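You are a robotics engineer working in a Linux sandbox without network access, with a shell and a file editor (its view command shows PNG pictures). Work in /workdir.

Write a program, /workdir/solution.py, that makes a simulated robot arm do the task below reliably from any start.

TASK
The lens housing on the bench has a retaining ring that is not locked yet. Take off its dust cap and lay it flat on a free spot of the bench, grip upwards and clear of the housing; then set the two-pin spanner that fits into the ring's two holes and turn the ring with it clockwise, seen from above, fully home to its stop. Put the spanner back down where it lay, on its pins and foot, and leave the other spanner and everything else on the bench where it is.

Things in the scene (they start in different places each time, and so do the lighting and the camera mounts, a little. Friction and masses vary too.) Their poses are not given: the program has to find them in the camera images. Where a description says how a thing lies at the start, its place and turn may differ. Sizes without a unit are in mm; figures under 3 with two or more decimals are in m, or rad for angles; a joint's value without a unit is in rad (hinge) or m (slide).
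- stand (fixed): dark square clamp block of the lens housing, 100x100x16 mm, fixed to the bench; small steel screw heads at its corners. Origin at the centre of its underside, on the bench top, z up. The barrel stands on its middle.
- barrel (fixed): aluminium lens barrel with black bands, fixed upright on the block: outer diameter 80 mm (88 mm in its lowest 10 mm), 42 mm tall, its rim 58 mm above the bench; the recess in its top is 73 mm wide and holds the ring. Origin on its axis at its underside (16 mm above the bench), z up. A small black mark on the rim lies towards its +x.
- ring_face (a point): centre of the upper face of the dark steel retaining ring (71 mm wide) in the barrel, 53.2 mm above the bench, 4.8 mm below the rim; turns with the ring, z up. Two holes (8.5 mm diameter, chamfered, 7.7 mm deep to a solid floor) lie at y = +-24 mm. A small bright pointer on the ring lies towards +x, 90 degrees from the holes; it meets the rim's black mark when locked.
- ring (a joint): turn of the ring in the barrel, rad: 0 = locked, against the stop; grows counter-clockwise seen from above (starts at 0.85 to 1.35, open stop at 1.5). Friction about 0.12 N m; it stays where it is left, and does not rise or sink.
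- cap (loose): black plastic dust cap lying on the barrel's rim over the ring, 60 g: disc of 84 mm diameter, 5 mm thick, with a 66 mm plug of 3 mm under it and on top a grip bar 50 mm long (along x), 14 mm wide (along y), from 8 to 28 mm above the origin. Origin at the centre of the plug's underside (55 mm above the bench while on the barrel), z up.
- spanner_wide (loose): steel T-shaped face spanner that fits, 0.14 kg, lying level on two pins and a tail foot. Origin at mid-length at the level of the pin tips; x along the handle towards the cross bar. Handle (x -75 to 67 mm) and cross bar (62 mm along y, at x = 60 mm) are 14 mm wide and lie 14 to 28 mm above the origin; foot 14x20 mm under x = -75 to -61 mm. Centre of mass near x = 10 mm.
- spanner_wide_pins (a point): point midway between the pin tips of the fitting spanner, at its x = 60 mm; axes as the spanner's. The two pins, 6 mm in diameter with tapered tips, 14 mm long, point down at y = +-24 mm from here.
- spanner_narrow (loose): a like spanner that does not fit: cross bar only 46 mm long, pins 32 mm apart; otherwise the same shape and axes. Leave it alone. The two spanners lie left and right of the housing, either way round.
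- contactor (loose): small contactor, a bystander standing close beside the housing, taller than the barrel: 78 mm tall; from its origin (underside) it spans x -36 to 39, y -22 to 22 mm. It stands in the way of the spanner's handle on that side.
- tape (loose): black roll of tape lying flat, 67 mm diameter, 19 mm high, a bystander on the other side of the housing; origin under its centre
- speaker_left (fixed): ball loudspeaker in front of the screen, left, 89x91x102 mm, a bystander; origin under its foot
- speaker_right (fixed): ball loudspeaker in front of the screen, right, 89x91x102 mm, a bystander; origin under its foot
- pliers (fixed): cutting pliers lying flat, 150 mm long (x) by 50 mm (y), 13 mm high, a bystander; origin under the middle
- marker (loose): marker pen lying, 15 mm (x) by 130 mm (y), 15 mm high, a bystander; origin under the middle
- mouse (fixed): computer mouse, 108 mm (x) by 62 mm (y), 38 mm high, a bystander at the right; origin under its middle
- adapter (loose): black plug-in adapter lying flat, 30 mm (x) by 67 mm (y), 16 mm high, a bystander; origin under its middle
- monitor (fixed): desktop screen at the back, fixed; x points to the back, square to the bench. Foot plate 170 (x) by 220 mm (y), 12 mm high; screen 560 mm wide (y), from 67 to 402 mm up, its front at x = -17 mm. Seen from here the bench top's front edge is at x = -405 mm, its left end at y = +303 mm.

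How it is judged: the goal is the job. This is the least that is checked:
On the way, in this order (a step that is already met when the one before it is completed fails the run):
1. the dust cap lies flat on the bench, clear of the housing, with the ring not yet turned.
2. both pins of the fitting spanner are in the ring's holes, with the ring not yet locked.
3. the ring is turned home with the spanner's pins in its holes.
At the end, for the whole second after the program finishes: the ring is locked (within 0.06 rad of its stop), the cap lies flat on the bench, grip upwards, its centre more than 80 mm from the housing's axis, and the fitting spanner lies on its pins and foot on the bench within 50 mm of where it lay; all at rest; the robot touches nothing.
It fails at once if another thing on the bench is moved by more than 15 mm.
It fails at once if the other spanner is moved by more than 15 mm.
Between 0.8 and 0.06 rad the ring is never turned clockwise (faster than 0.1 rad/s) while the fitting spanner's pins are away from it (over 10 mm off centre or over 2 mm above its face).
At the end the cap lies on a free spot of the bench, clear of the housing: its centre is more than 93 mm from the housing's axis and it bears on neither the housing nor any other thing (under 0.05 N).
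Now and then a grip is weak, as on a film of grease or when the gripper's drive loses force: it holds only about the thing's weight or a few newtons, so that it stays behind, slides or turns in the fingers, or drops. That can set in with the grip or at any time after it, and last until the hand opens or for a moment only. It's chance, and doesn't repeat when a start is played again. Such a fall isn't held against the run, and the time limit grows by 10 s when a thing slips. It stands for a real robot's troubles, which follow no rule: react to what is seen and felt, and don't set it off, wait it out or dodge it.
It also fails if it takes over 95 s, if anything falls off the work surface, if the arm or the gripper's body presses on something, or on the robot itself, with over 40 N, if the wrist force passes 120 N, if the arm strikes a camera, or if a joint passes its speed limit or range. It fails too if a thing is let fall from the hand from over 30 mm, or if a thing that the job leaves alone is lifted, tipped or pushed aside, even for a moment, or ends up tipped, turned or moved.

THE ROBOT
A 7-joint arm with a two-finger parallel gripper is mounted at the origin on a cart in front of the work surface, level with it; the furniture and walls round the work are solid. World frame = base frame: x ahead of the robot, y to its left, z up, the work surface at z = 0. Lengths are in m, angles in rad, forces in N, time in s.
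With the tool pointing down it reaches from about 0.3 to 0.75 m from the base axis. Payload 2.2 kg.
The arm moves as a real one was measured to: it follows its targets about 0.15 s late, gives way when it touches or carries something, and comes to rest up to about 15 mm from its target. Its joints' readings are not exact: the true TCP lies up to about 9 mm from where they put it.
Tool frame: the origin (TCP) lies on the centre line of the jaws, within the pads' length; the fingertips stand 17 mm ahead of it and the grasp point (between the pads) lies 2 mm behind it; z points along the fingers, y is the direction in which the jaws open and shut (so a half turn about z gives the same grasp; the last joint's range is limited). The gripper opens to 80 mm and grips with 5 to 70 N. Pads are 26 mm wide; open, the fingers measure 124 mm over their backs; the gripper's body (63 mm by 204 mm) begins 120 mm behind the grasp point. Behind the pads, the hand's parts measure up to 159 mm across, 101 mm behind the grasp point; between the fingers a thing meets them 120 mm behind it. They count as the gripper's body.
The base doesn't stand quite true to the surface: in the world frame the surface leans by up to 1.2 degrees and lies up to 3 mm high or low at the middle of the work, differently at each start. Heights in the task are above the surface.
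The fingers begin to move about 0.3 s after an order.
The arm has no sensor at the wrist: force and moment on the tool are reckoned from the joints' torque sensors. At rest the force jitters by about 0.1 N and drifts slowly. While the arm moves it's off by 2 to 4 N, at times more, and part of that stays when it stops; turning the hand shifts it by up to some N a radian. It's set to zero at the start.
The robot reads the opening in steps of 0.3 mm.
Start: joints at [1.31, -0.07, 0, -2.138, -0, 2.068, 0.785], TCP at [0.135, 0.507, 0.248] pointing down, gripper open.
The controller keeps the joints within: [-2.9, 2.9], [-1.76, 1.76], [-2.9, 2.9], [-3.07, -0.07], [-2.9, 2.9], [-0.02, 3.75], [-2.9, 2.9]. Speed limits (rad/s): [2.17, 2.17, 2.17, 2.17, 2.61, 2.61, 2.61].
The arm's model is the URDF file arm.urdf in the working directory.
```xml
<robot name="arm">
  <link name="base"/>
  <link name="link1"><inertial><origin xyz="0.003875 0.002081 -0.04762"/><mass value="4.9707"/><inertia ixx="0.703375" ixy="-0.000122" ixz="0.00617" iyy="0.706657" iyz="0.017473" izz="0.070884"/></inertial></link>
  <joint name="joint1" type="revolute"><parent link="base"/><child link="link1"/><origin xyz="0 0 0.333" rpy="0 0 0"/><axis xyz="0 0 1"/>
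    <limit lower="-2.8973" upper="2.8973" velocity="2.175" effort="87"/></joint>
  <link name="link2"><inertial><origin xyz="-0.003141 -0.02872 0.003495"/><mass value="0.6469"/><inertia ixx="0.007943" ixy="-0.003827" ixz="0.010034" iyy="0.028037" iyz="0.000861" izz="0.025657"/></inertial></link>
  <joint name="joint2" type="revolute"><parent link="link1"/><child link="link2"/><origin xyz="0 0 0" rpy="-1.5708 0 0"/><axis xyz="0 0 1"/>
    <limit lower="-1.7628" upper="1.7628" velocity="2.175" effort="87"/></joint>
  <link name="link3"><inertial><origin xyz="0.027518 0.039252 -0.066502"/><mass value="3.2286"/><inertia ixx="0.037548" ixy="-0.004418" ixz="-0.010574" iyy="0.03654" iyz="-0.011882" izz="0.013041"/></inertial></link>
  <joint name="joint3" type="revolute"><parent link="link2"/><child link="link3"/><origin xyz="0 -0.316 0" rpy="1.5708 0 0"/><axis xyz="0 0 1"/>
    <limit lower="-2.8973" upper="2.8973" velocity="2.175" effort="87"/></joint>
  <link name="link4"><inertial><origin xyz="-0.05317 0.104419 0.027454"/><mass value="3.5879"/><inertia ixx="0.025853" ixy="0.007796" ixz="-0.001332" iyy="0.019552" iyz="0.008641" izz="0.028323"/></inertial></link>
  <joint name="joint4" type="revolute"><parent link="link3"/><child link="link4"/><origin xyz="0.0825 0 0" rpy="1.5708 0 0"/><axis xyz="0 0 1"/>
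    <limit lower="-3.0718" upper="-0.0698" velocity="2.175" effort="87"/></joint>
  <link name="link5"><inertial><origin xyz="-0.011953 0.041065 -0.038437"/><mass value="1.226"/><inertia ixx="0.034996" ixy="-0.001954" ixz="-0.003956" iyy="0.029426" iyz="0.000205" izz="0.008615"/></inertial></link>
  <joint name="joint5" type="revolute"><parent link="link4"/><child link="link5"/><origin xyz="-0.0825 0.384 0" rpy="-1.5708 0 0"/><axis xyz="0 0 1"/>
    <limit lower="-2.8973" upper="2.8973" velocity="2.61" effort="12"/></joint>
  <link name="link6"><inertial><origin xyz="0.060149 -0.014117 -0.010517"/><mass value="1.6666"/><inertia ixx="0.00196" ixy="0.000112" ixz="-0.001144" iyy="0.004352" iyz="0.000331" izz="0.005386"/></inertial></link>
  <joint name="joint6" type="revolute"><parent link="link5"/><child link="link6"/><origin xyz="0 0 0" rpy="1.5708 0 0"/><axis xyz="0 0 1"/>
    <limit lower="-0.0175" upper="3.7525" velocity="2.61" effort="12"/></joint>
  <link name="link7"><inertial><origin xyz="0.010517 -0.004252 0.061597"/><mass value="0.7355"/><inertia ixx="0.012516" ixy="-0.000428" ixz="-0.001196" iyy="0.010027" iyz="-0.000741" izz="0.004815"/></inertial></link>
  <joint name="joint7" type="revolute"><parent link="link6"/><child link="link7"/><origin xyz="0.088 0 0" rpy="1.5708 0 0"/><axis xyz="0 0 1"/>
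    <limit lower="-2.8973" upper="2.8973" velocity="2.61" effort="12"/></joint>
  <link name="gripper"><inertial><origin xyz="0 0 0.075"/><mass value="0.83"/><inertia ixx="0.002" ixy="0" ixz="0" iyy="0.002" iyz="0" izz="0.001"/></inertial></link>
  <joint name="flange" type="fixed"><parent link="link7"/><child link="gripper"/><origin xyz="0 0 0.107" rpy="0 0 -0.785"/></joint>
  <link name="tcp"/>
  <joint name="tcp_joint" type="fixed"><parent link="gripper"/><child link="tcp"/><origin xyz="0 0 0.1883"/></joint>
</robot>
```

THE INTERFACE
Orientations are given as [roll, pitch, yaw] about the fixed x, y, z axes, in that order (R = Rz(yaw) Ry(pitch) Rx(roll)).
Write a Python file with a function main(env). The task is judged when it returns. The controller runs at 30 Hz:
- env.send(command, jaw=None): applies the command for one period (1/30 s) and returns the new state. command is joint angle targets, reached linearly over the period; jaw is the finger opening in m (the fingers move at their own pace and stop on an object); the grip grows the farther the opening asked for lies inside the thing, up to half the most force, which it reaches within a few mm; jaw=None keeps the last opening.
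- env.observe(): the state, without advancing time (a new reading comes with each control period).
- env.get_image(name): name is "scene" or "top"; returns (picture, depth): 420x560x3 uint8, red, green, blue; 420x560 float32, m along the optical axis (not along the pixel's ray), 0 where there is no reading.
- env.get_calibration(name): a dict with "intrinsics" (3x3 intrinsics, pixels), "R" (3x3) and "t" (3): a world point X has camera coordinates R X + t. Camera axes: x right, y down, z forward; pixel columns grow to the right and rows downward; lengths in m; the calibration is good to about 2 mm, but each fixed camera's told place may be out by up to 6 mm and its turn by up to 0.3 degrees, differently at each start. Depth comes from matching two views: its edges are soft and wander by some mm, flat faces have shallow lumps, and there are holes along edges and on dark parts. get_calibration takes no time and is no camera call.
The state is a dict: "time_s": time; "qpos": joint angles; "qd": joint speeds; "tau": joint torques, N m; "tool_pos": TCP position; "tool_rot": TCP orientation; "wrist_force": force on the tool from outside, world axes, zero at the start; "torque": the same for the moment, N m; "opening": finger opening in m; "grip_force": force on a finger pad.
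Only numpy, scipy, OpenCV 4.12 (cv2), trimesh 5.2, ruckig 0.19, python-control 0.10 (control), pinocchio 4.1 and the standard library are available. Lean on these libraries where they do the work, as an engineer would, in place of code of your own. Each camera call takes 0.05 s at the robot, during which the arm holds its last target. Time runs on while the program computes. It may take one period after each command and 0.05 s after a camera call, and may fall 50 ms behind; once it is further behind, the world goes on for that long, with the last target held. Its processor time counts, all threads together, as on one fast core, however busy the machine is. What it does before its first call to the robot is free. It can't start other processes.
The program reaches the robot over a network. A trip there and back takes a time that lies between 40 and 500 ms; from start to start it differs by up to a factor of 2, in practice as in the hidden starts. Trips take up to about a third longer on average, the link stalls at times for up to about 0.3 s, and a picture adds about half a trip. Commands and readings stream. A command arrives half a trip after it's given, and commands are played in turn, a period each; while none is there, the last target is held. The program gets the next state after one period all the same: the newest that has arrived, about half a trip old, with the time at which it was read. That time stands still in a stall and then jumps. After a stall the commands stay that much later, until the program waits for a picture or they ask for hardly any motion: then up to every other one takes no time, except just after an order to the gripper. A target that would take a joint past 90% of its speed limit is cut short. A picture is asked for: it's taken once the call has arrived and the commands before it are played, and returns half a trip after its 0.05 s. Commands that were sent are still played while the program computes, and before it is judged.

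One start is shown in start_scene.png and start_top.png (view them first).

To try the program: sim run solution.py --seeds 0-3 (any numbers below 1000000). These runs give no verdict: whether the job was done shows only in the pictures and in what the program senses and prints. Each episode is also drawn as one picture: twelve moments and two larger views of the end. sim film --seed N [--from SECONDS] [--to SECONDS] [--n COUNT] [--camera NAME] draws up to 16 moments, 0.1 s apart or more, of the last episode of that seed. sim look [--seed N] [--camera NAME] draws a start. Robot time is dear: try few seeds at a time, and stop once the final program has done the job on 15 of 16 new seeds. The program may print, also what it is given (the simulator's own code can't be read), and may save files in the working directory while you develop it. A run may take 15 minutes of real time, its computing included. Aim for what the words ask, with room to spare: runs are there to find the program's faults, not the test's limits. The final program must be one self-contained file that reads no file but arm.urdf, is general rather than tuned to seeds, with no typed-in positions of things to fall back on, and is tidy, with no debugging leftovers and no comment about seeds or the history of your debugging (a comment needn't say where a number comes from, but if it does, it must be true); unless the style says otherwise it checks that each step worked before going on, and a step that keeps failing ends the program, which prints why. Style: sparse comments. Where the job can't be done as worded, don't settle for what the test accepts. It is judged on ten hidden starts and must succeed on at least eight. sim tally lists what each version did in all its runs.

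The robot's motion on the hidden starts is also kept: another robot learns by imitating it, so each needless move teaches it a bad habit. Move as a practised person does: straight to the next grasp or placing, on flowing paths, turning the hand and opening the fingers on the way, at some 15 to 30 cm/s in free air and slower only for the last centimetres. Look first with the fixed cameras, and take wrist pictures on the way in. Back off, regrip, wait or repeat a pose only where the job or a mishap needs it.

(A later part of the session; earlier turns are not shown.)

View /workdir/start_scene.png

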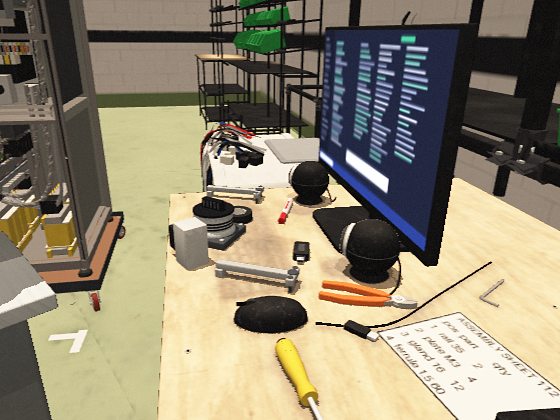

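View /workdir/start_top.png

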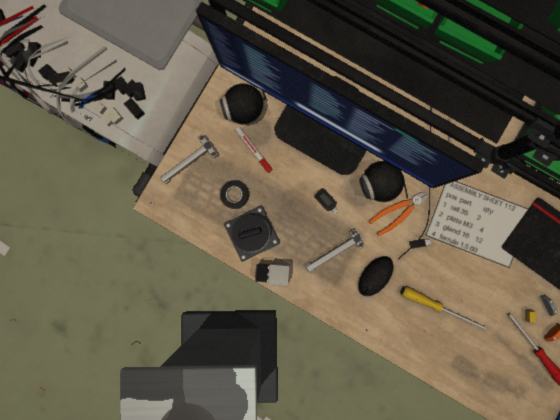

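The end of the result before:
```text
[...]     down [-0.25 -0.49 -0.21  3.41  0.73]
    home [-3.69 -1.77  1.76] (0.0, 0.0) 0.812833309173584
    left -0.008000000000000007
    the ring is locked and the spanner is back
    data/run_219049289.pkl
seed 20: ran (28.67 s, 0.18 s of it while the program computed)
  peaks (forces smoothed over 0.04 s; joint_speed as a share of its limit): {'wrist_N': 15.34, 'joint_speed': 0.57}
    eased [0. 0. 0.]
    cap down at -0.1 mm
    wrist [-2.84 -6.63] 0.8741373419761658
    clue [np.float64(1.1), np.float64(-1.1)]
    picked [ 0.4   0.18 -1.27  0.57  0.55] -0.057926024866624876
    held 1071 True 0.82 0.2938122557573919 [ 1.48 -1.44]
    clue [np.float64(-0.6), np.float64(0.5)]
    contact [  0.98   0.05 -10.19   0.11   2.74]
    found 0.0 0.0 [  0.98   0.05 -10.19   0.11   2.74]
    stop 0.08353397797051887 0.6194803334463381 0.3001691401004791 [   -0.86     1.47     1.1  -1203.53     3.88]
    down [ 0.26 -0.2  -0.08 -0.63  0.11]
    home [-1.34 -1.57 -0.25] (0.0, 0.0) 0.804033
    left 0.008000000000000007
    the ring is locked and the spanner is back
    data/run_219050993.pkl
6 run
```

```bash
cd /workdir && wc -l solution.py && cat -n solution.py | sed -n 1,520p
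```

```bash
cd /workdir && cat -n solution.py | sed -n '521,$p'
```

```text
1107 solution.py
     1	"""Uncap the lens housing, lock its retaining ring with the pin spanner, put the spanner back."""
     2	from collections import deque, namedtuple
     3	from itertools import product
     4	
     5	import cv2
     6	import numpy as np
     7	import pinocchio as pin
     8	import ruckig
     9	from scipy import fft, ndimage, optimize, stats
    10	from scipy.spatial import cKDTree
    11	from scipy.spatial.transform import Rotation
    12	
    13	cv2.setNumThreads(1)
    14	
    15	MODEL = pin.buildModelFromUrdf("arm.urdf")
    16	DT = 1 / 30
    17	MM = 1e-3
    18	UP = np.array([0.0, 0.0, 1.0])
    19	X, Y, Z, YAW, LEAN = np.eye(5)
    20	
    21	FINGERTIP = 0.017
    22	CAP_ON_BARREL, CAP_DISC, CAP_RADIUS = 0.055, 0.008, 0.042
    23	RIM, RING_FACE, HOLE_DEPTH = 0.058, 0.0532, 0.0077
    24	SPANNER_TOP, WIDE, NARROW = 0.028, 0.024, 0.016
    25	FAST = 0.28
    26	ATTEMPTS = 4
    27	
    28	
    29	class Failed(Exception):
    30	    pass
    31	
    32	
    33	class Slipped(Exception):
    34	    pass
    35	
    36	
    37	def wrap(angle, period=2 * np.pi):
    38	    return (angle + period / 2) % period - period / 2
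    39	
    40	
    41	def along(yaw):
    42	    return np.stack([np.cos(yaw), np.sin(yaw)], -1)
    43	
    44	
    45	def turned(points, yaw):
    46	    c, s = np.cos(yaw), np.sin(yaw)
    47	    return np.asarray(points) @ np.array([[c, s], [-s, c]])
    48	
    49	
    50	def placed(points, pose):
    51	    return turned(points, pose[2]) + pose[:2]
    52	
    53	
    54	def grid(x0, x1, y0, y1, step):
    55	    return np.stack(np.meshgrid(np.arange(x0, x1 + step / 2, step),
    56	                                np.arange(y0, y1 + step / 2, step), indexing="ij"), -1)
    57	
    58	
    59	def planar(pose, turn):
    60	    return pose[[0, 1, 3]] + [0, 0, turn]
    61	
    62	
    63	def at_height(xy, z):
    64	    return np.c_[xy, np.full(len(xy), z)]
    65	
    66	
    67	# ---------------------------------------------------------------- shapes (signed distances, positive inside)
    68	
    69	def box(p, x0, x1, half_width):
    70	    return np.minimum(np.minimum(p[..., 0] - x0, x1 - p[..., 0]), half_width - abs(p[..., 1]))
    71	
    72	
    73	def disc(p, radius, x=0.0, y=0.0):
    74	    return radius - np.hypot(p[..., 0] - x, p[..., 1] - y)
    75	
    76	
    77	def tee(p, pin_y=WIDE, handle=0.135):
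    78	    """A spanner, with the origin between its pins."""
    79	    return np.maximum(box(p, -handle, 0.007, 0.007), box(p, -0.007, 0.007, pin_y + 0.007))
    80	
    81	
    82	def soft(distance, blur=0.8 * MM):
    83	    return 0.5 + 0.5 * np.tanh(distance / (2 * blur))
    84	
    85	
    86	def points_in(shape, step, margin=0.0):
    87	    p = grid(-0.144, 0.06, -0.06, 0.06, step).reshape(-1, 2)
    88	    return p[shape(p) > -margin]
    89	
    90	
    91	def spanner_pattern(pin_y):
    92	    """Bright steel with a dark hub and a dark stud over each pin."""
    93	    p = points_in(tee, 1.2 * MM, 2 * MM)
    94	    dark = np.maximum(disc(p, 0.008), disc(abs(p), 0.0045, y=pin_y))
    95	    return p, soft(np.minimum(tee(p, pin_y) - MM, -dark))
    96	
    97	
    98	def part(pattern, keep):
    99	    return pattern[0][keep], pattern[1][keep]
   100	
   101	
   102	class Finder:
   103	    """Finds a shape, at any place within reach, in a mask."""
   104	
   105	    STEP = 4 * MM
   106	    AREA = grid(0.1, 0.1 + 215 * STEP, -0.68, -0.68 + 255 * STEP, STEP)
   107	
   108	    def __init__(self, shape, turns=(0.0,), surround=1.0):
   109	        self.turns = turns
   110	        local = fft.ifftshift(self.AREA - self.AREA[108, 128], axes=(0, 1))
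   111	        kernels = []
   112	        for yaw in turns:
   113	            distance = shape(turned(local, -yaw))
   114	            inside, around = soft(distance), (distance < -0.005) & (distance > -0.015)
   115	            kernels.append(inside / inside.sum() - surround * around / around.sum())
   116	        self.spectra = fft.rfft2(np.float32(kernels)).conj()
   117	
   118	    def __call__(self, view, mask, z):
   119	        """Poses (x, y, yaw) with their scores, best first."""
   120	        scores = fft.irfft2(fft.rfft2(view.sample(np.float32(mask), self.AREA, z)) * self.spectra)
   121	        score, which = scores.max(0), scores.argmax(0)
   122	        peaks = map(tuple, np.argwhere((score == ndimage.maximum_filter(score, 15)) & (score > 0.2)))
   123	        return [(np.r_[self.AREA[p], self.turns[which[p]]], score[p])
   124	                for p in sorted(peaks, key=score.__getitem__, reverse=True)[:8]]
   125	
   126	
   127	FIND_DISC = Finder(lambda p: disc(p, CAP_RADIUS), surround=0.7)
   128	FIND_TEE = Finder(lambda p: tee(p, handle=0.122), np.arange(48) * np.pi / 24, 0.7)
   129	SPANNER_LOOK = {y: spanner_pattern(y) for y in (WIDE, NARROW)}
   130	SPANNER_POINTS = points_in(tee, 6 * MM, MM)
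   131	CIRCLE = along(np.arange(12) * np.pi / 6)
   132	FINGER_POINTS = grid(-0.012, 0.012, -0.03, 0.03, 0.012).reshape(-1, 2)
   133	
   134	
   135	# ---------------------------------------------------------------- seeing
   136	
   137	class View:
   138	    """Pictures of one camera, in the bench frame (z = height above the bench top)."""
   139	
   140	    def __init__(self, shots, calibration, bench=None):
   141	        self.colour = np.mean([s[0] for s in shots], 0, dtype=np.float32)
   142	        self.grey = cv2.cvtColor(self.colour, cv2.COLOR_RGB2GRAY)
   143	        log = np.log(self.colour[..., 2] + 8)
   144	        self.detail = np.tanh(3 * (log - cv2.GaussianBlur(log, (0, 0), 2.5)))  # hardly changed by shadows
   145	        depths = np.array([s[1] for s in shots])
   146	        count = (depths > 0).sum(0, dtype=np.float32)
   147	        depth = depths.sum(0) / np.maximum(count, 1)
   148	        self.valid = count > 0
   149	        self.K, R, t = calibration["intrinsics"], calibration["R"], calibration["t"]
   150	        v, u = np.indices(depth.shape, np.float32)
   151	        rays = np.dstack([u * depth, v * depth, depth])
   152	        to_world = R.T @ np.c_[np.linalg.inv(self.K), -t]
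   153	        self.bench = fit_bench(cv2.transform(rays, to_world)[self.valid]) if bench is None else bench
   154	        self.R, self.t = R @ self.bench.rotation, R @ self.bench.translation + t
   155	        self.eye = -self.R.T @ self.t
   156	        self.points = cv2.transform(rays, self.R.T @ np.c_[np.linalg.inv(self.K), -self.t])
   157	        nearest = ndimage.distance_transform_edt(~self.valid, return_distances=False, return_indices=True)
   158	        self.height = cv2.medianBlur(self.points[..., 2][tuple(nearest)], 3)
   159	        self.covered = cv2.dilate(np.float32(self.height > 0.15), np.ones((5, 5)))
   160	
   161	    def sample(self, image, xy, z):
   162	        homography = self.K @ np.c_[self.R[:, :2], z * self.R[:, 2] + self.t]
   163	        uv = cv2.perspectiveTransform(np.float32(xy).reshape(-1, xy.shape[-2], 2), homography)
   164	        values = cv2.remap(image, uv, None, cv2.INTER_CUBIC, borderMode=cv2.BORDER_REPLICATE)
   165	        return values.reshape(xy.shape[:-1] + image.shape[2:])
   166	
   167	    def visible(self, pattern, pose, z):
   168	        return part(pattern, self.sample(self.covered, placed(pattern[0], pose), z) < 0.5)
   169	
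   170	    def match(self, image, pattern, poses, z):
   171	        """Correlation of a flat pattern with the image, for each pose (x, y, yaw)."""
   172	        points, values = pattern
   173	        poses = np.atleast_2d(poses)
   174	        xy = (np.exp(1j * poses[:, 2:]) * (points @ [1, 1j]) + (poses[:, :2] @ [1, 1j])[:, None]).astype(np.complex64)
   175	        seen = self.sample(image, xy.view(np.float32).reshape(len(poses), -1, 2), z)
   176	        seen = seen - seen.mean(1, keepdims=True)
   177	        values = np.float32(values - values.mean())
   178	        return seen @ values / (np.linalg.norm(seen, axis=1) * np.linalg.norm(values) + 1e-9)
   179	
   180	    def fit(self, image, pattern, guess, z, reach, turns=None, step=2 * MM):
   181	        """Best pose of a pattern near a guess, and its correlation. Without `turns` the yaw is kept."""
   182	        free = np.diag([MM, MM, 0.02])[:2 if turns is None else 3]
   183	        shifts = grid(-reach, reach, -reach, reach, step).reshape(-1, 2)
   184	        poses = guess + np.array([[*s, a] for s in shifts for a in ([0] if turns is None else turns)])
   185	        thin = part(pattern, slice(None, None, 1 + len(pattern[1]) // 500))
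   186	        start = poses[np.argmax(self.match(image, thin, poses, z))]
   187	        best = optimize.minimize(lambda p: -self.match(image, pattern, start + p @ free, z)[0], np.zeros(len(free)),
   188	                                 method="Nelder-Mead", options=dict(
   189	                                     initial_simplex=np.eye(len(free) + 1, len(free), -1), xatol=0.05, maxfev=90))
   190	        return start + best.x @ free, -best.fun
   191	
   192	    def warmth(self, xy, z):
   193	        """Red over blue, which tells the wood from the things on it, in light and in shadow."""
   194	        colour = np.log(np.maximum(self.sample(self.colour, xy, z), 0) + 8)
   195	        return colour[..., 0] - colour[..., 2]
   196	
   197	
   198	def fit_bench(points):
   199	    points = points[::3]
   200	    reach = np.hypot(points[:, 0], points[:, 1])
   201	    points = points[(abs(points[:, 2]) < 0.03) & (reach > 0.25) & (reach < 0.8) & (points[:, 0] > 0.1)]
   202	    basis = np.c_[points[:, :2], np.ones(len(points))]
   203	    flat = np.ones(len(points), bool)
   204	    for tolerance in (0.012, 0.008, 0.006, 0.005, 0.004, 0.004, 0.004, 0.004):
   205	        plane = np.linalg.lstsq(basis[flat], points[flat, 2], rcond=None)[0]
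   206	        flat = abs(basis @ plane - points[:, 2]) < tolerance
   207	    return pin.SE3(Rotation.from_rotvec([plane[1], -plane[0], 0]).as_matrix(), plane[2] * UP)
   208	
   209	
   210	def find_housing(view):
   211	    """Axis of the housing, from the capped barrel and the stand's four screw heads."""
   212	    def heads(p):
   213	        return disc(abs(p), 0.004, 0.041, 0.041)
   214	
   215	    p = points_in(heads, 1.2 * MM, 3 * MM)
   216	    for guess, _ in FIND_DISC(view, abs(view.height - 0.066) < 0.026, 0.063)[:4]:
   217	        pose, score = view.fit(view.detail, (p, soft(heads(p))), guess, 0.018, 0.009, np.arange(0, np.pi / 2, 0.07),
   218	                               3 * MM)
   219	        if score > 0.7:
   220	            return pose[:2]
   221	    raise Failed("the housing is not to be seen")
   222	
   223	
   224	def find_grip(view, centre, base):
   225	    """Pose of the grip bar of a cap whose origin lies at the height `base`, and how well it shows."""
   226	    p = points_in(lambda p: disc(p, 0.034), 2 * MM)
   227	    bar = box(p, -0.025, 0.025, 0.007)
   228	    poses = np.array([[*centre, a] for a in np.arange(0, np.pi, 0.03)])
   229	    score = (view.match(view.height, (p, soft(bar, 2 * MM)), poses, base + 0.028)
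   230	             + view.match(view.grey, (p, -np.exp(-(bar / 0.002) ** 2)), poses, base + 0.024))
   231	    return poses[np.argmax(score)], score.max() / 2
   232	
   233	
   234	def fit_cap(view, guess, reach, z=CAP_DISC):
   235	    """Centre of the cap near a guess, and how well it matches."""
   236	    p = points_in(lambda p: -abs(disc(p, CAP_RADIUS)), 1.5 * MM, 5 * MM)
   237	    edge = view.visible((p, soft(-disc(p, CAP_RADIUS))), np.r_[guess, 0], z)
   238	    if len(edge[0]) < len(p) / 2:
   239	        return guess, 0.0
   240	    pose, score = view.fit(np.log(view.colour[..., 0] + 8), edge, np.r_[guess, 0], z, reach, step=3 * MM)
   241	    return pose[:2], score
   242	
   243	
   244	def find_cap(view, first, housing):
   245	    """Pose and height of the cap after a mishap: the dark disc that lies on top of what was there at first."""
   246	    barrel = disc(first.points, CAP_RADIUS + 0.006, *housing) > 0
   247	    before = np.where(barrel, np.minimum(first.height, RING_FACE + 0.002), first.height)
   248	    red = view.colour[..., 0]
   249	    dark = red < 0.6 * np.median(red[abs(view.height) < 0.004])
   250	    new = dark & (view.height > before + 0.003) & (view.height < 0.13)
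   251	    for guess, score in FIND_DISC(view, new, 0.0)[:1]:
   252	        ring = 0.032 * along(np.linspace(0, 2 * np.pi, 40))
   253	        z = np.median(view.sample(view.height, guess[:2] + ring, 0.0))
   254	        centre = guess[:2] + (view.eye[:2] - guess[:2]) * z / view.eye[2]
   255	        shifts = grid(-0.009, 0.009, -0.009, 0.009, 3 * MM).reshape(-1, 2)
   256	        pose, shows = max((find_grip(view, centre + s, z - CAP_DISC) for s in shifts), key=lambda f: f[1])
   257	        print('find_cap',score,pose,z,shows)
   258	        if score > 0.35 and shows > 0.35:
   259	            return pose, max(z - CAP_DISC, 0.0)
   260	    raise Failed("the cap is not to be seen lying grip upwards")
   261	
   262	
   263	Spanner = namedtuple("Spanner", "pose z rise")  # pose and height of the pins; the angle at which it rises to them
   264	
   265	
   266	def fit_spanner(view, guess):
   267	    """The spanner near a guess, and how well it matches the wide one."""
   268	    strip = grid(-0.112, -0.01, -0.008, 0.008, 2 * MM)
   269	    pose, z, rise = guess, 0.0, 0.0
   270	    ridge = view.sample(view.height, placed(strip, pose), SPANNER_TOP).max(1)
   271	    clear = view.sample(cv2.dilate(view.covered, np.ones((13, 13))), placed(strip, pose), SPANNER_TOP).max(1) < 0.5
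   272	    if clear.sum() > 20 and np.percentile(ridge[clear], 80) > SPANNER_TOP + 0.007:
   273	        slope, top = stats.siegelslopes(ridge[clear], strip[clear, 0, 0])
   274	        rise = np.arctan(slope)
   275	        z = top - SPANNER_TOP / np.cos(rise)
   276	    towards_eye = turned(view.eye[:2] - pose[:2], -pose[2]) / view.eye[2]
   277	
   278	    def look(pin_y, from_x=-1.0):
   279	        p, values = part(SPANNER_LOOK[pin_y], SPANNER_LOOK[pin_y][0][:, 0] > from_x)
   280	        flat = p * [np.cos(rise), 1] - [SPANNER_TOP * np.sin(rise), 0]
   281	        return flat - np.outer(p[:, 0] * np.sin(rise), towards_eye), values
   282	
   283	    top = z + SPANNER_TOP * np.cos(rise)
   284	    pose = pose + np.r_[SPANNER_TOP * np.sin(rise) * along(pose[2]), 0]
   285	    pose, score = view.fit(view.detail, look(WIDE), pose, top, 0.012, np.arange(-2, 3) * 0.05, 3 * MM)
   286	    wide, narrow = (view.match(view.detail, look(y, -0.01), pose, top)[0] for y in (WIDE, NARROW))
   287	    return Spanner(pose, z, rise), min(score, wide) if wide > narrow + 0.1 else 0.0
   288	
   289	
   290	def find_spanner(view):
   291	    thin = cv2.morphologyEx(view.height, cv2.MORPH_TOPHAT, cv2.getStructuringElement(cv2.MORPH_ELLIPSE, (15, 15)))
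   292	    best, best_score = None, 0.5
   293	    for guess, _ in FIND_TEE(view, np.clip((thin - 0.006) / 0.012, 0, 1) * (view.covered < 0.5), SPANNER_TOP):
   294	        spanner, score = fit_spanner(view, guess)
   295	        print('cand',round(score,2),spanner)
   296	        if score > best_score:
   297	            best, best_score = spanner, score
   298	        if best_score > 0.75:
   299	            break
   300	    if best is None:
   301	        raise Failed("the fitting spanner is not to be seen lying pins down")
   302	    return best
   303	
   304	
   305	def fit_wrist(view, centre):
   306	    """Where the dark disc on top of the wrist is seen, near `centre`, and how well it matches."""
   307	    p = points_in(lambda p: -abs(disc(p, 0.033)), 1.5 * MM, 0.007)
   308	    pose, score = view.fit(np.log(view.grey + 8), (p, soft(-disc(p, 0.033))), np.r_[centre[:2], 0], centre[2], 0.018,
   309	                           step=3 * MM)
   310	    return pose[:2], score
   311	
   312	
   313	def fit_held_spanner(view, guess, z):
   314	    """Pose of the spanner in the hand, from its head or its tail, whichever the wrist leaves in sight."""
   315	    free = view.covered < 0.5
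   316	    x = SPANNER_LOOK[WIDE][0][:, 0]
   317	    look = part(SPANNER_LOOK[WIDE], x > -0.03)
   318	    head = len(view.visible(look, guess, z)[0]) > 0.55 * len(look[0])
   319	    shifts = grid(-0.018, 0.018, -0.012, 0.012, 1.5 * MM).reshape(-1, 2)
   320	    poses = at_height(placed(shifts, guess), guess[2])
   321	    look = look if head else part(SPANNER_LOOK[WIDE], x < -0.085)
   322	    scores = view.match(view.detail * free, part(look, slice(None, None, 2)), poses, z)
   323	    if not head:
   324	        p = points_in(lambda p: box(p, -0.135, -0.095, 0.007), 2 * MM, 0.009)
   325	        raised = np.float32(np.clip((view.height - z + 0.035) / 0.02, 0, 1) * free)
   326	        scores += view.match(raised, (p, soft(tee(p), 1.5 * MM)), poses, z)
   327	    pose = poses[np.argmax(scores)]
   328	    look = view.visible(look, pose, z)
   329	    if len(look[0]) < 120:
   330	        raise Slipped("it is not to be seen in the hand")
   331	    pose, score = view.fit(view.detail, look, pose, z, MM, step=MM)
   332	    if not head:
   333	        strip = grid(-0.143, -0.127, -0.003, 0.003, 0.25 * MM)
   334	        edge = np.gradient(view.sample(view.detail, placed(strip, pose), z).mean(1))
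   335	        pose[:2] += (strip[np.argmax(ndimage.gaussian_filter1d(edge, 3)), 0, 0] + 0.1335) * along(pose[2])
   336	    steel = look[0][tee(look[0]) > 0.003]
   337	    sag = z - np.percentile(view.sample(view.height, placed(steel, pose), z), 80) if len(steel) else np.inf
   338	    print('held',len(look[0]),head,round(score,2),sag/MM,turned(pose[:2]-guess[:2],-guess[2])/MM)
   339	    if score < 0.4 or not -0.009 < sag < (0.011 if head else 0.017):
   340	        raise Slipped("it has shifted in the fingers")
   341	    return pose
   342	
   343	
   344	Ring = namedtuple("Ring", "centre pointer mark")
   345	
   346	
   347	def find_ring(view, housing, mark=None):
   348	    """The ring's centre, and the directions of its pointer and of the mark on the rim."""
   349	    def rim(p):
   350	        return 0.00175 - abs(disc(p, 0.03825))
   351	
   352	    def spot(places, core, z):
   353	        """How much brighter than its surroundings each place is."""
   354	        def mean(radii):
   355	            return view.sample(view.detail, places[:, None] + np.vstack([r * CIRCLE for r in radii]), z).mean(1)
   356	        return mean((0.3 * core, 0.75 * core)) - mean((core + 0.0018,))
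   357	
   358	    p = points_in(rim, MM, 2.5 * MM)
   359	    centre = (housing + view.fit(view.detail, (p, soft(rim(p))), np.r_[housing, 0], RIM, MM)[0][:2]) / 2
   360	    turns = np.arange(0, 2 * np.pi, 0.008) if mark is None else mark + np.arange(-0.2, 1.6, 0.008)
   361	    holes = sum(spot(centre + side * along(turns + np.pi / 2), 0.0038, 0.05) for side in (WIDE, -WIDE))
   362	    tips = [view.sample(view.detail, centre + 0.0315 * along(turns[:, None] + a + [-0.04, 0, 0.04]), RING_FACE).mean(1)
   363	            for a in (0, -0.17, 0.17)]
   364	    scores = holes + tips[0] - (tips[1] + tips[2]) / 2
   365	    best = np.argmax(scores)
   366	    print('ringscore %.2f %.2f %.2f %.2f'%(scores[best],holes[best],scores[abs(wrap(turns-turns[best],np.pi))>.25].max(),scores[abs(wrap(turns-turns[best]))>3].max(initial=0)))
   367	    if scores[best] < 1.0:
   368	        raise Failed("the ring's holes are not to be seen")
   369	    if mark is not None:
   370	        return Ring(centre, turns[best], mark)
   371	    opened = np.arange(0.8, 1.41, 0.01)
   372	    pointers = turns[best] + np.array([0, np.pi])
   373	    rims = [view.sample(view.detail, centre + 0.03825 * along((p - opened)[:, None] + [-0.02, 0, 0.02]), RIM).mean(1)
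   374	            for p in pointers]
   375	    k = np.argmax(np.interp(pointers, turns, scores, period=2 * np.pi) + [np.median(r) - r.min() for r in rims])
   376	    print('mark',k,[round(float(np.median(r) - r.min()),2) for r in rims])
   377	    return Ring(centre, pointers[k], pointers[k] - opened[np.argmin(rims[k])])
   378	
   379	
   380	class Clutter:
   381	    """What stands on the bench, as maps seen from above."""
   382	
   383	    STEP = 4 * MM
   384	
   385	    def __init__(self, view, housing):
   386	        self.xy = grid(0.0, 0.95, -0.7, 0.65, self.STEP)
   387	        steady = view.valid & (cv2.morphologyEx(view.height, cv2.MORPH_GRADIENT, np.ones((3, 3))) < 0.05)
   388	        points = np.c_[view.points[steady][:, :2], view.height[steady]]
   389	        points = points[(points[:, 2] > 0.004) & (points[:, 2] < 0.45) & (np.hypot(*points[:, :2].T) > 0.27)]
   390	        self.tall = cKDTree(points[(points[:, 2] > 0.06) & (disc(points, 0.055, *housing) < 0)][::2])
   391	        self.tops = np.zeros(self.xy.shape[:2])
   392	        low = points[points[:, 2] < 0.13]
   393	        np.maximum.at(self.tops, self.cells(low[:, :2]), low[:, 2])
   394	        high = (self.tops > 0.04) & (disc(self.xy, 0.055, *housing) < 0)
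   395	        self.to_high = ndimage.distance_transform_edt(~high) * self.STEP
   396	        self.tops[disc(self.xy, 0.05, *housing) > 0] = RIM
   397	
   398	        flat = abs(view.sample(cv2.GaussianBlur(view.height, (0, 0), 0.8), self.xy, 0.0)) < 0.005
   399	        warmth = view.warmth(self.xy, 0.0)
   400	        self.wood = np.median(warmth[flat])
   401	        bare = flat & (abs(warmth - self.wood) < 0.25)
   402	        labels, _ = ndimage.label(~bare, np.ones((3, 3)))
   403	        bare |= np.bincount(labels.ravel())[labels] < 8
   404	        self.room = ndimage.distance_transform_edt(bare) * self.STEP
   405	        self.put_cap(None)
   406	
   407	    def cells(self, xy):
   408	        index = np.rint((xy - self.xy[0, 0]) / self.STEP).astype(int)
   409	        return tuple(np.moveaxis(np.clip(index, 0, np.array(self.xy.shape[:2]) - 1), -1, 0))
   410	
   411	    def put_cap(self, centre, base=0.0):
   412	        cap = 0 if centre is None else (disc(self.xy, 0.028, *centre) > 0) * (base + 0.028)
   413	        self.near_tops = ndimage.maximum_filter(np.maximum(self.tops, cap), 9)
   414	
   415	    def tops_under(self, outline, poses, turn):
   416	        """For each hand pose, the highest thing near an outline carried at `turn` to the hand."""
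   417	        return np.array([self.near_tops[self.cells(placed(outline, planar(p, turn)))].max() for p in poses])
   418	
   419	
   420	# ---------------------------------------------------------------- moving
   421	
   422	Leg = namedtuple("Leg", "pose speed blend", defaults=(FAST, 0.02))
   423	Felt = namedtuple("Felt", "time place z force twist grip")
   424	
   425	
   426	def length(move):
   427	    return max(np.linalg.norm(move[:3]), 0.2 * np.linalg.norm(move[3:]))
   428	
   429	
   430	def flowing(start, legs):
   431	    """Poses, one per period, along straight legs; each begins `blend` before the one before it has ended."""
   432	    steps, before = np.zeros((0, 5)), None
   433	    origin = start
   434	    for leg in legs:
   435	        swing = np.arctan2(leg.pose[1], leg.pose[0]) - np.arctan2(start[1], start[0])
   436	        distance = max(length(leg.pose - start), 0.19 * abs(leg.pose[3] - start[3] - swing))
   437	        if distance < 1e-5:
   438	            continue
   439	        task, profile = ruckig.InputParameter(1), ruckig.Trajectory(1)
   440	        task.target_position, task.max_velocity = [distance], [leg.speed]
   441	        task.max_acceleration, task.max_jerk = [0.7], [4.0]
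   442	        ruckig.Ruckig(1).calculate(task, profile)
   443	        gone = np.array([profile.at_time(t)[0][0] for t in np.arange(DT, profile.duration + DT, DT)])
   444	        overlap = 0 if before is None else min((before[-1] - before < leg.blend).sum(), (gone < leg.blend).sum(),
   445	                                               round(0.7 * len(before)))
   446	        steps = np.vstack([steps, np.zeros((len(gone) - overlap, 5))])
   447	        steps[-len(gone):] += np.outer(np.diff(gone, prepend=0) / distance, leg.pose - start)
   448	        start, before = leg.pose, gone
   449	    return origin + np.cumsum(steps, 0)
   450	
   451	
   452	def attitude(pose):
   453	    return pin.rpy.rpyToMatrix(np.pi, pose[4], pose[3])
   454	
   455	
   456	class Arm:
   457	    """Moves a point of the hand, `tip`. A pose is (x, y, z, yaw, lean about the jaw axis) in the bench frame."""
   458	
   459	    HAND_STIFFNESS = np.diag([750.0, 750, 750, 15, 15, 15])
   460	    JOINT_STIFFNESS = np.diag([40.0, 30, 50, 25, 35, 25, 10])
   461	    HAND_DAMPING = np.diag([37.0, 37, 37, 2, 2, 2])
   462	    JOINT_DAMPING = np.diag([4.0, 6, 5, 5, 3, 2, 1])
   463	    FRICTION = np.array([1.1, 1.2, 0.9, 1.0, 1.0, 0.9, 0.38])
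   464	    LOWER = np.array([-2.85, -1.7, -2.85, -3.02, -2.85, 0.03, -2.85])
   465	    UPPER = np.array([2.85, 1.7, 2.85, -0.12, 2.85, 3.7, 2.85])
   466	    LIMBS = [("link2", (0, 0, 0), "link4", (0, 0, 0), 0.085),
   467	             ("link4", (0, 0, 0), "link5", (0, 0, -0.24), 0.075),
   468	             ("link5", (0, 0, -0.24), "link5", (0, 0.085, -0.02), 0.055),
   469	             ("link5", (0, 0.08, 0), "link5", (0, -0.005, 0), 0.055),
   470	             ("link5", (0, 0, 0), "link7", (0, 0, 0), 0.048),
   471	             ("link7", (0, 0, -0.035), "link7", (0, 0, 0.09), 0.047),
   472	             ("gripper", (0, -0.075, 0.035), "gripper", (0, 0.075, 0.035), 0.035),
   473	             ("tcp", (0, 0.015, 0), "tcp", (0, 0.03, -0.1), 0.018),
   474	             ("tcp", (0, -0.015, 0), "tcp", (0, -0.03, -0.1), 0.018)]
   475	    RADII = np.repeat([limb[4] for limb in LIMBS], 6)
   476	
   477	    def __init__(self, env, model, bench):
   478	        self.env, self.model, self.data, self.bench = env, model, model.createData(), bench
   479	        self.tcp, self.flange = model.getFrameId("tcp"), model.getFrameId("gripper")
   480	        self.state = env.observe()
   481	        self.q = self.state["qpos"].copy()
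   482	        self.tip = FINGERTIP * UP
   483	        self.offset = np.zeros(3)  # from where the joints put the hand to where the camera sees it
   484	        self.goal = self.pose()
   485	        self.past = deque([self.q] * 18, 18)
   486	        self.felt = deque(maxlen=45)
   487	        self.slide, self.trim, self.dynamic = np.zeros((3, 7))
   488	        self.load = 0.0
   489	        self.jaw, self.holding = None, False
   490	        self.moved = np.zeros(5)
   491	
   492	    def jacobian(self, q, frame):
   493	        return pin.computeFrameJacobian(self.model, self.data, q, frame, pin.LOCAL_WORLD_ALIGNED)
   494	
   495	    def ik(self, pose, q, tip=None, steps=2):
   496	        rotation = attitude(pose)
   497	        target = self.bench * pin.SE3(rotation, pose[:3] - self.offset - rotation @ (self.tip if tip is None else tip))
   498	        for _ in range(steps):
   499	            jacobian = np.vstack([self.jacobian(q, self.tcp), np.eye(7)[2]])
   500	            now = pin.updateFramePlacement(self.model, self.data, self.tcp)
   501	            error = np.r_[target.translation - now.translation, pin.log3(target.rotation @ now.rotation.T), -q[2]]
   502	            step = np.linalg.solve(jacobian.T @ jacobian + 1e-5 * np.eye(7), jacobian.T @ error)
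   503	            q = q + step / max(1.0, abs(step).max() / 0.5)
   504	        return q if steps == 2 or abs(error).max() < 0.01 else None
   505	
   506	    def joints(self, pose, tip=None):
   507	        """Joint angles for a pose, or None if it is out of range."""
   508	        heading = np.arctan2(pose[1], pose[0])
   509	        q = self.ik(pose, np.array([heading, 0.3, 0, -2.1, 0, 2.4, 0.785 + heading - pose[3]]), tip, 6)
   510	        return q if q is not None and np.all((q > self.LOWER + 0.06) & (q < self.UPPER - 0.06)) else None
   511	
   512	    def balls(self, q):
   513	        """Centres of the balls, of radius RADII, that stand for the arm's body."""
   514	        pin.framesForwardKinematics(self.model, self.data, q)
   515	        ends = np.array([[self.data.oMf[self.model.getFrameId(link)].act(np.array(point, float))
   516	                          for link, point in (limb[:2], limb[2:4])] for limb in self.LIMBS])
   517	        centres = np.linspace(ends[:, 0], ends[:, 1], 6, axis=1).reshape(-1, 3)
   518	        return (centres - self.bench.translation) @ self.bench.rotation + self.offset
   519	
   520	    def wrist_top(self):
```

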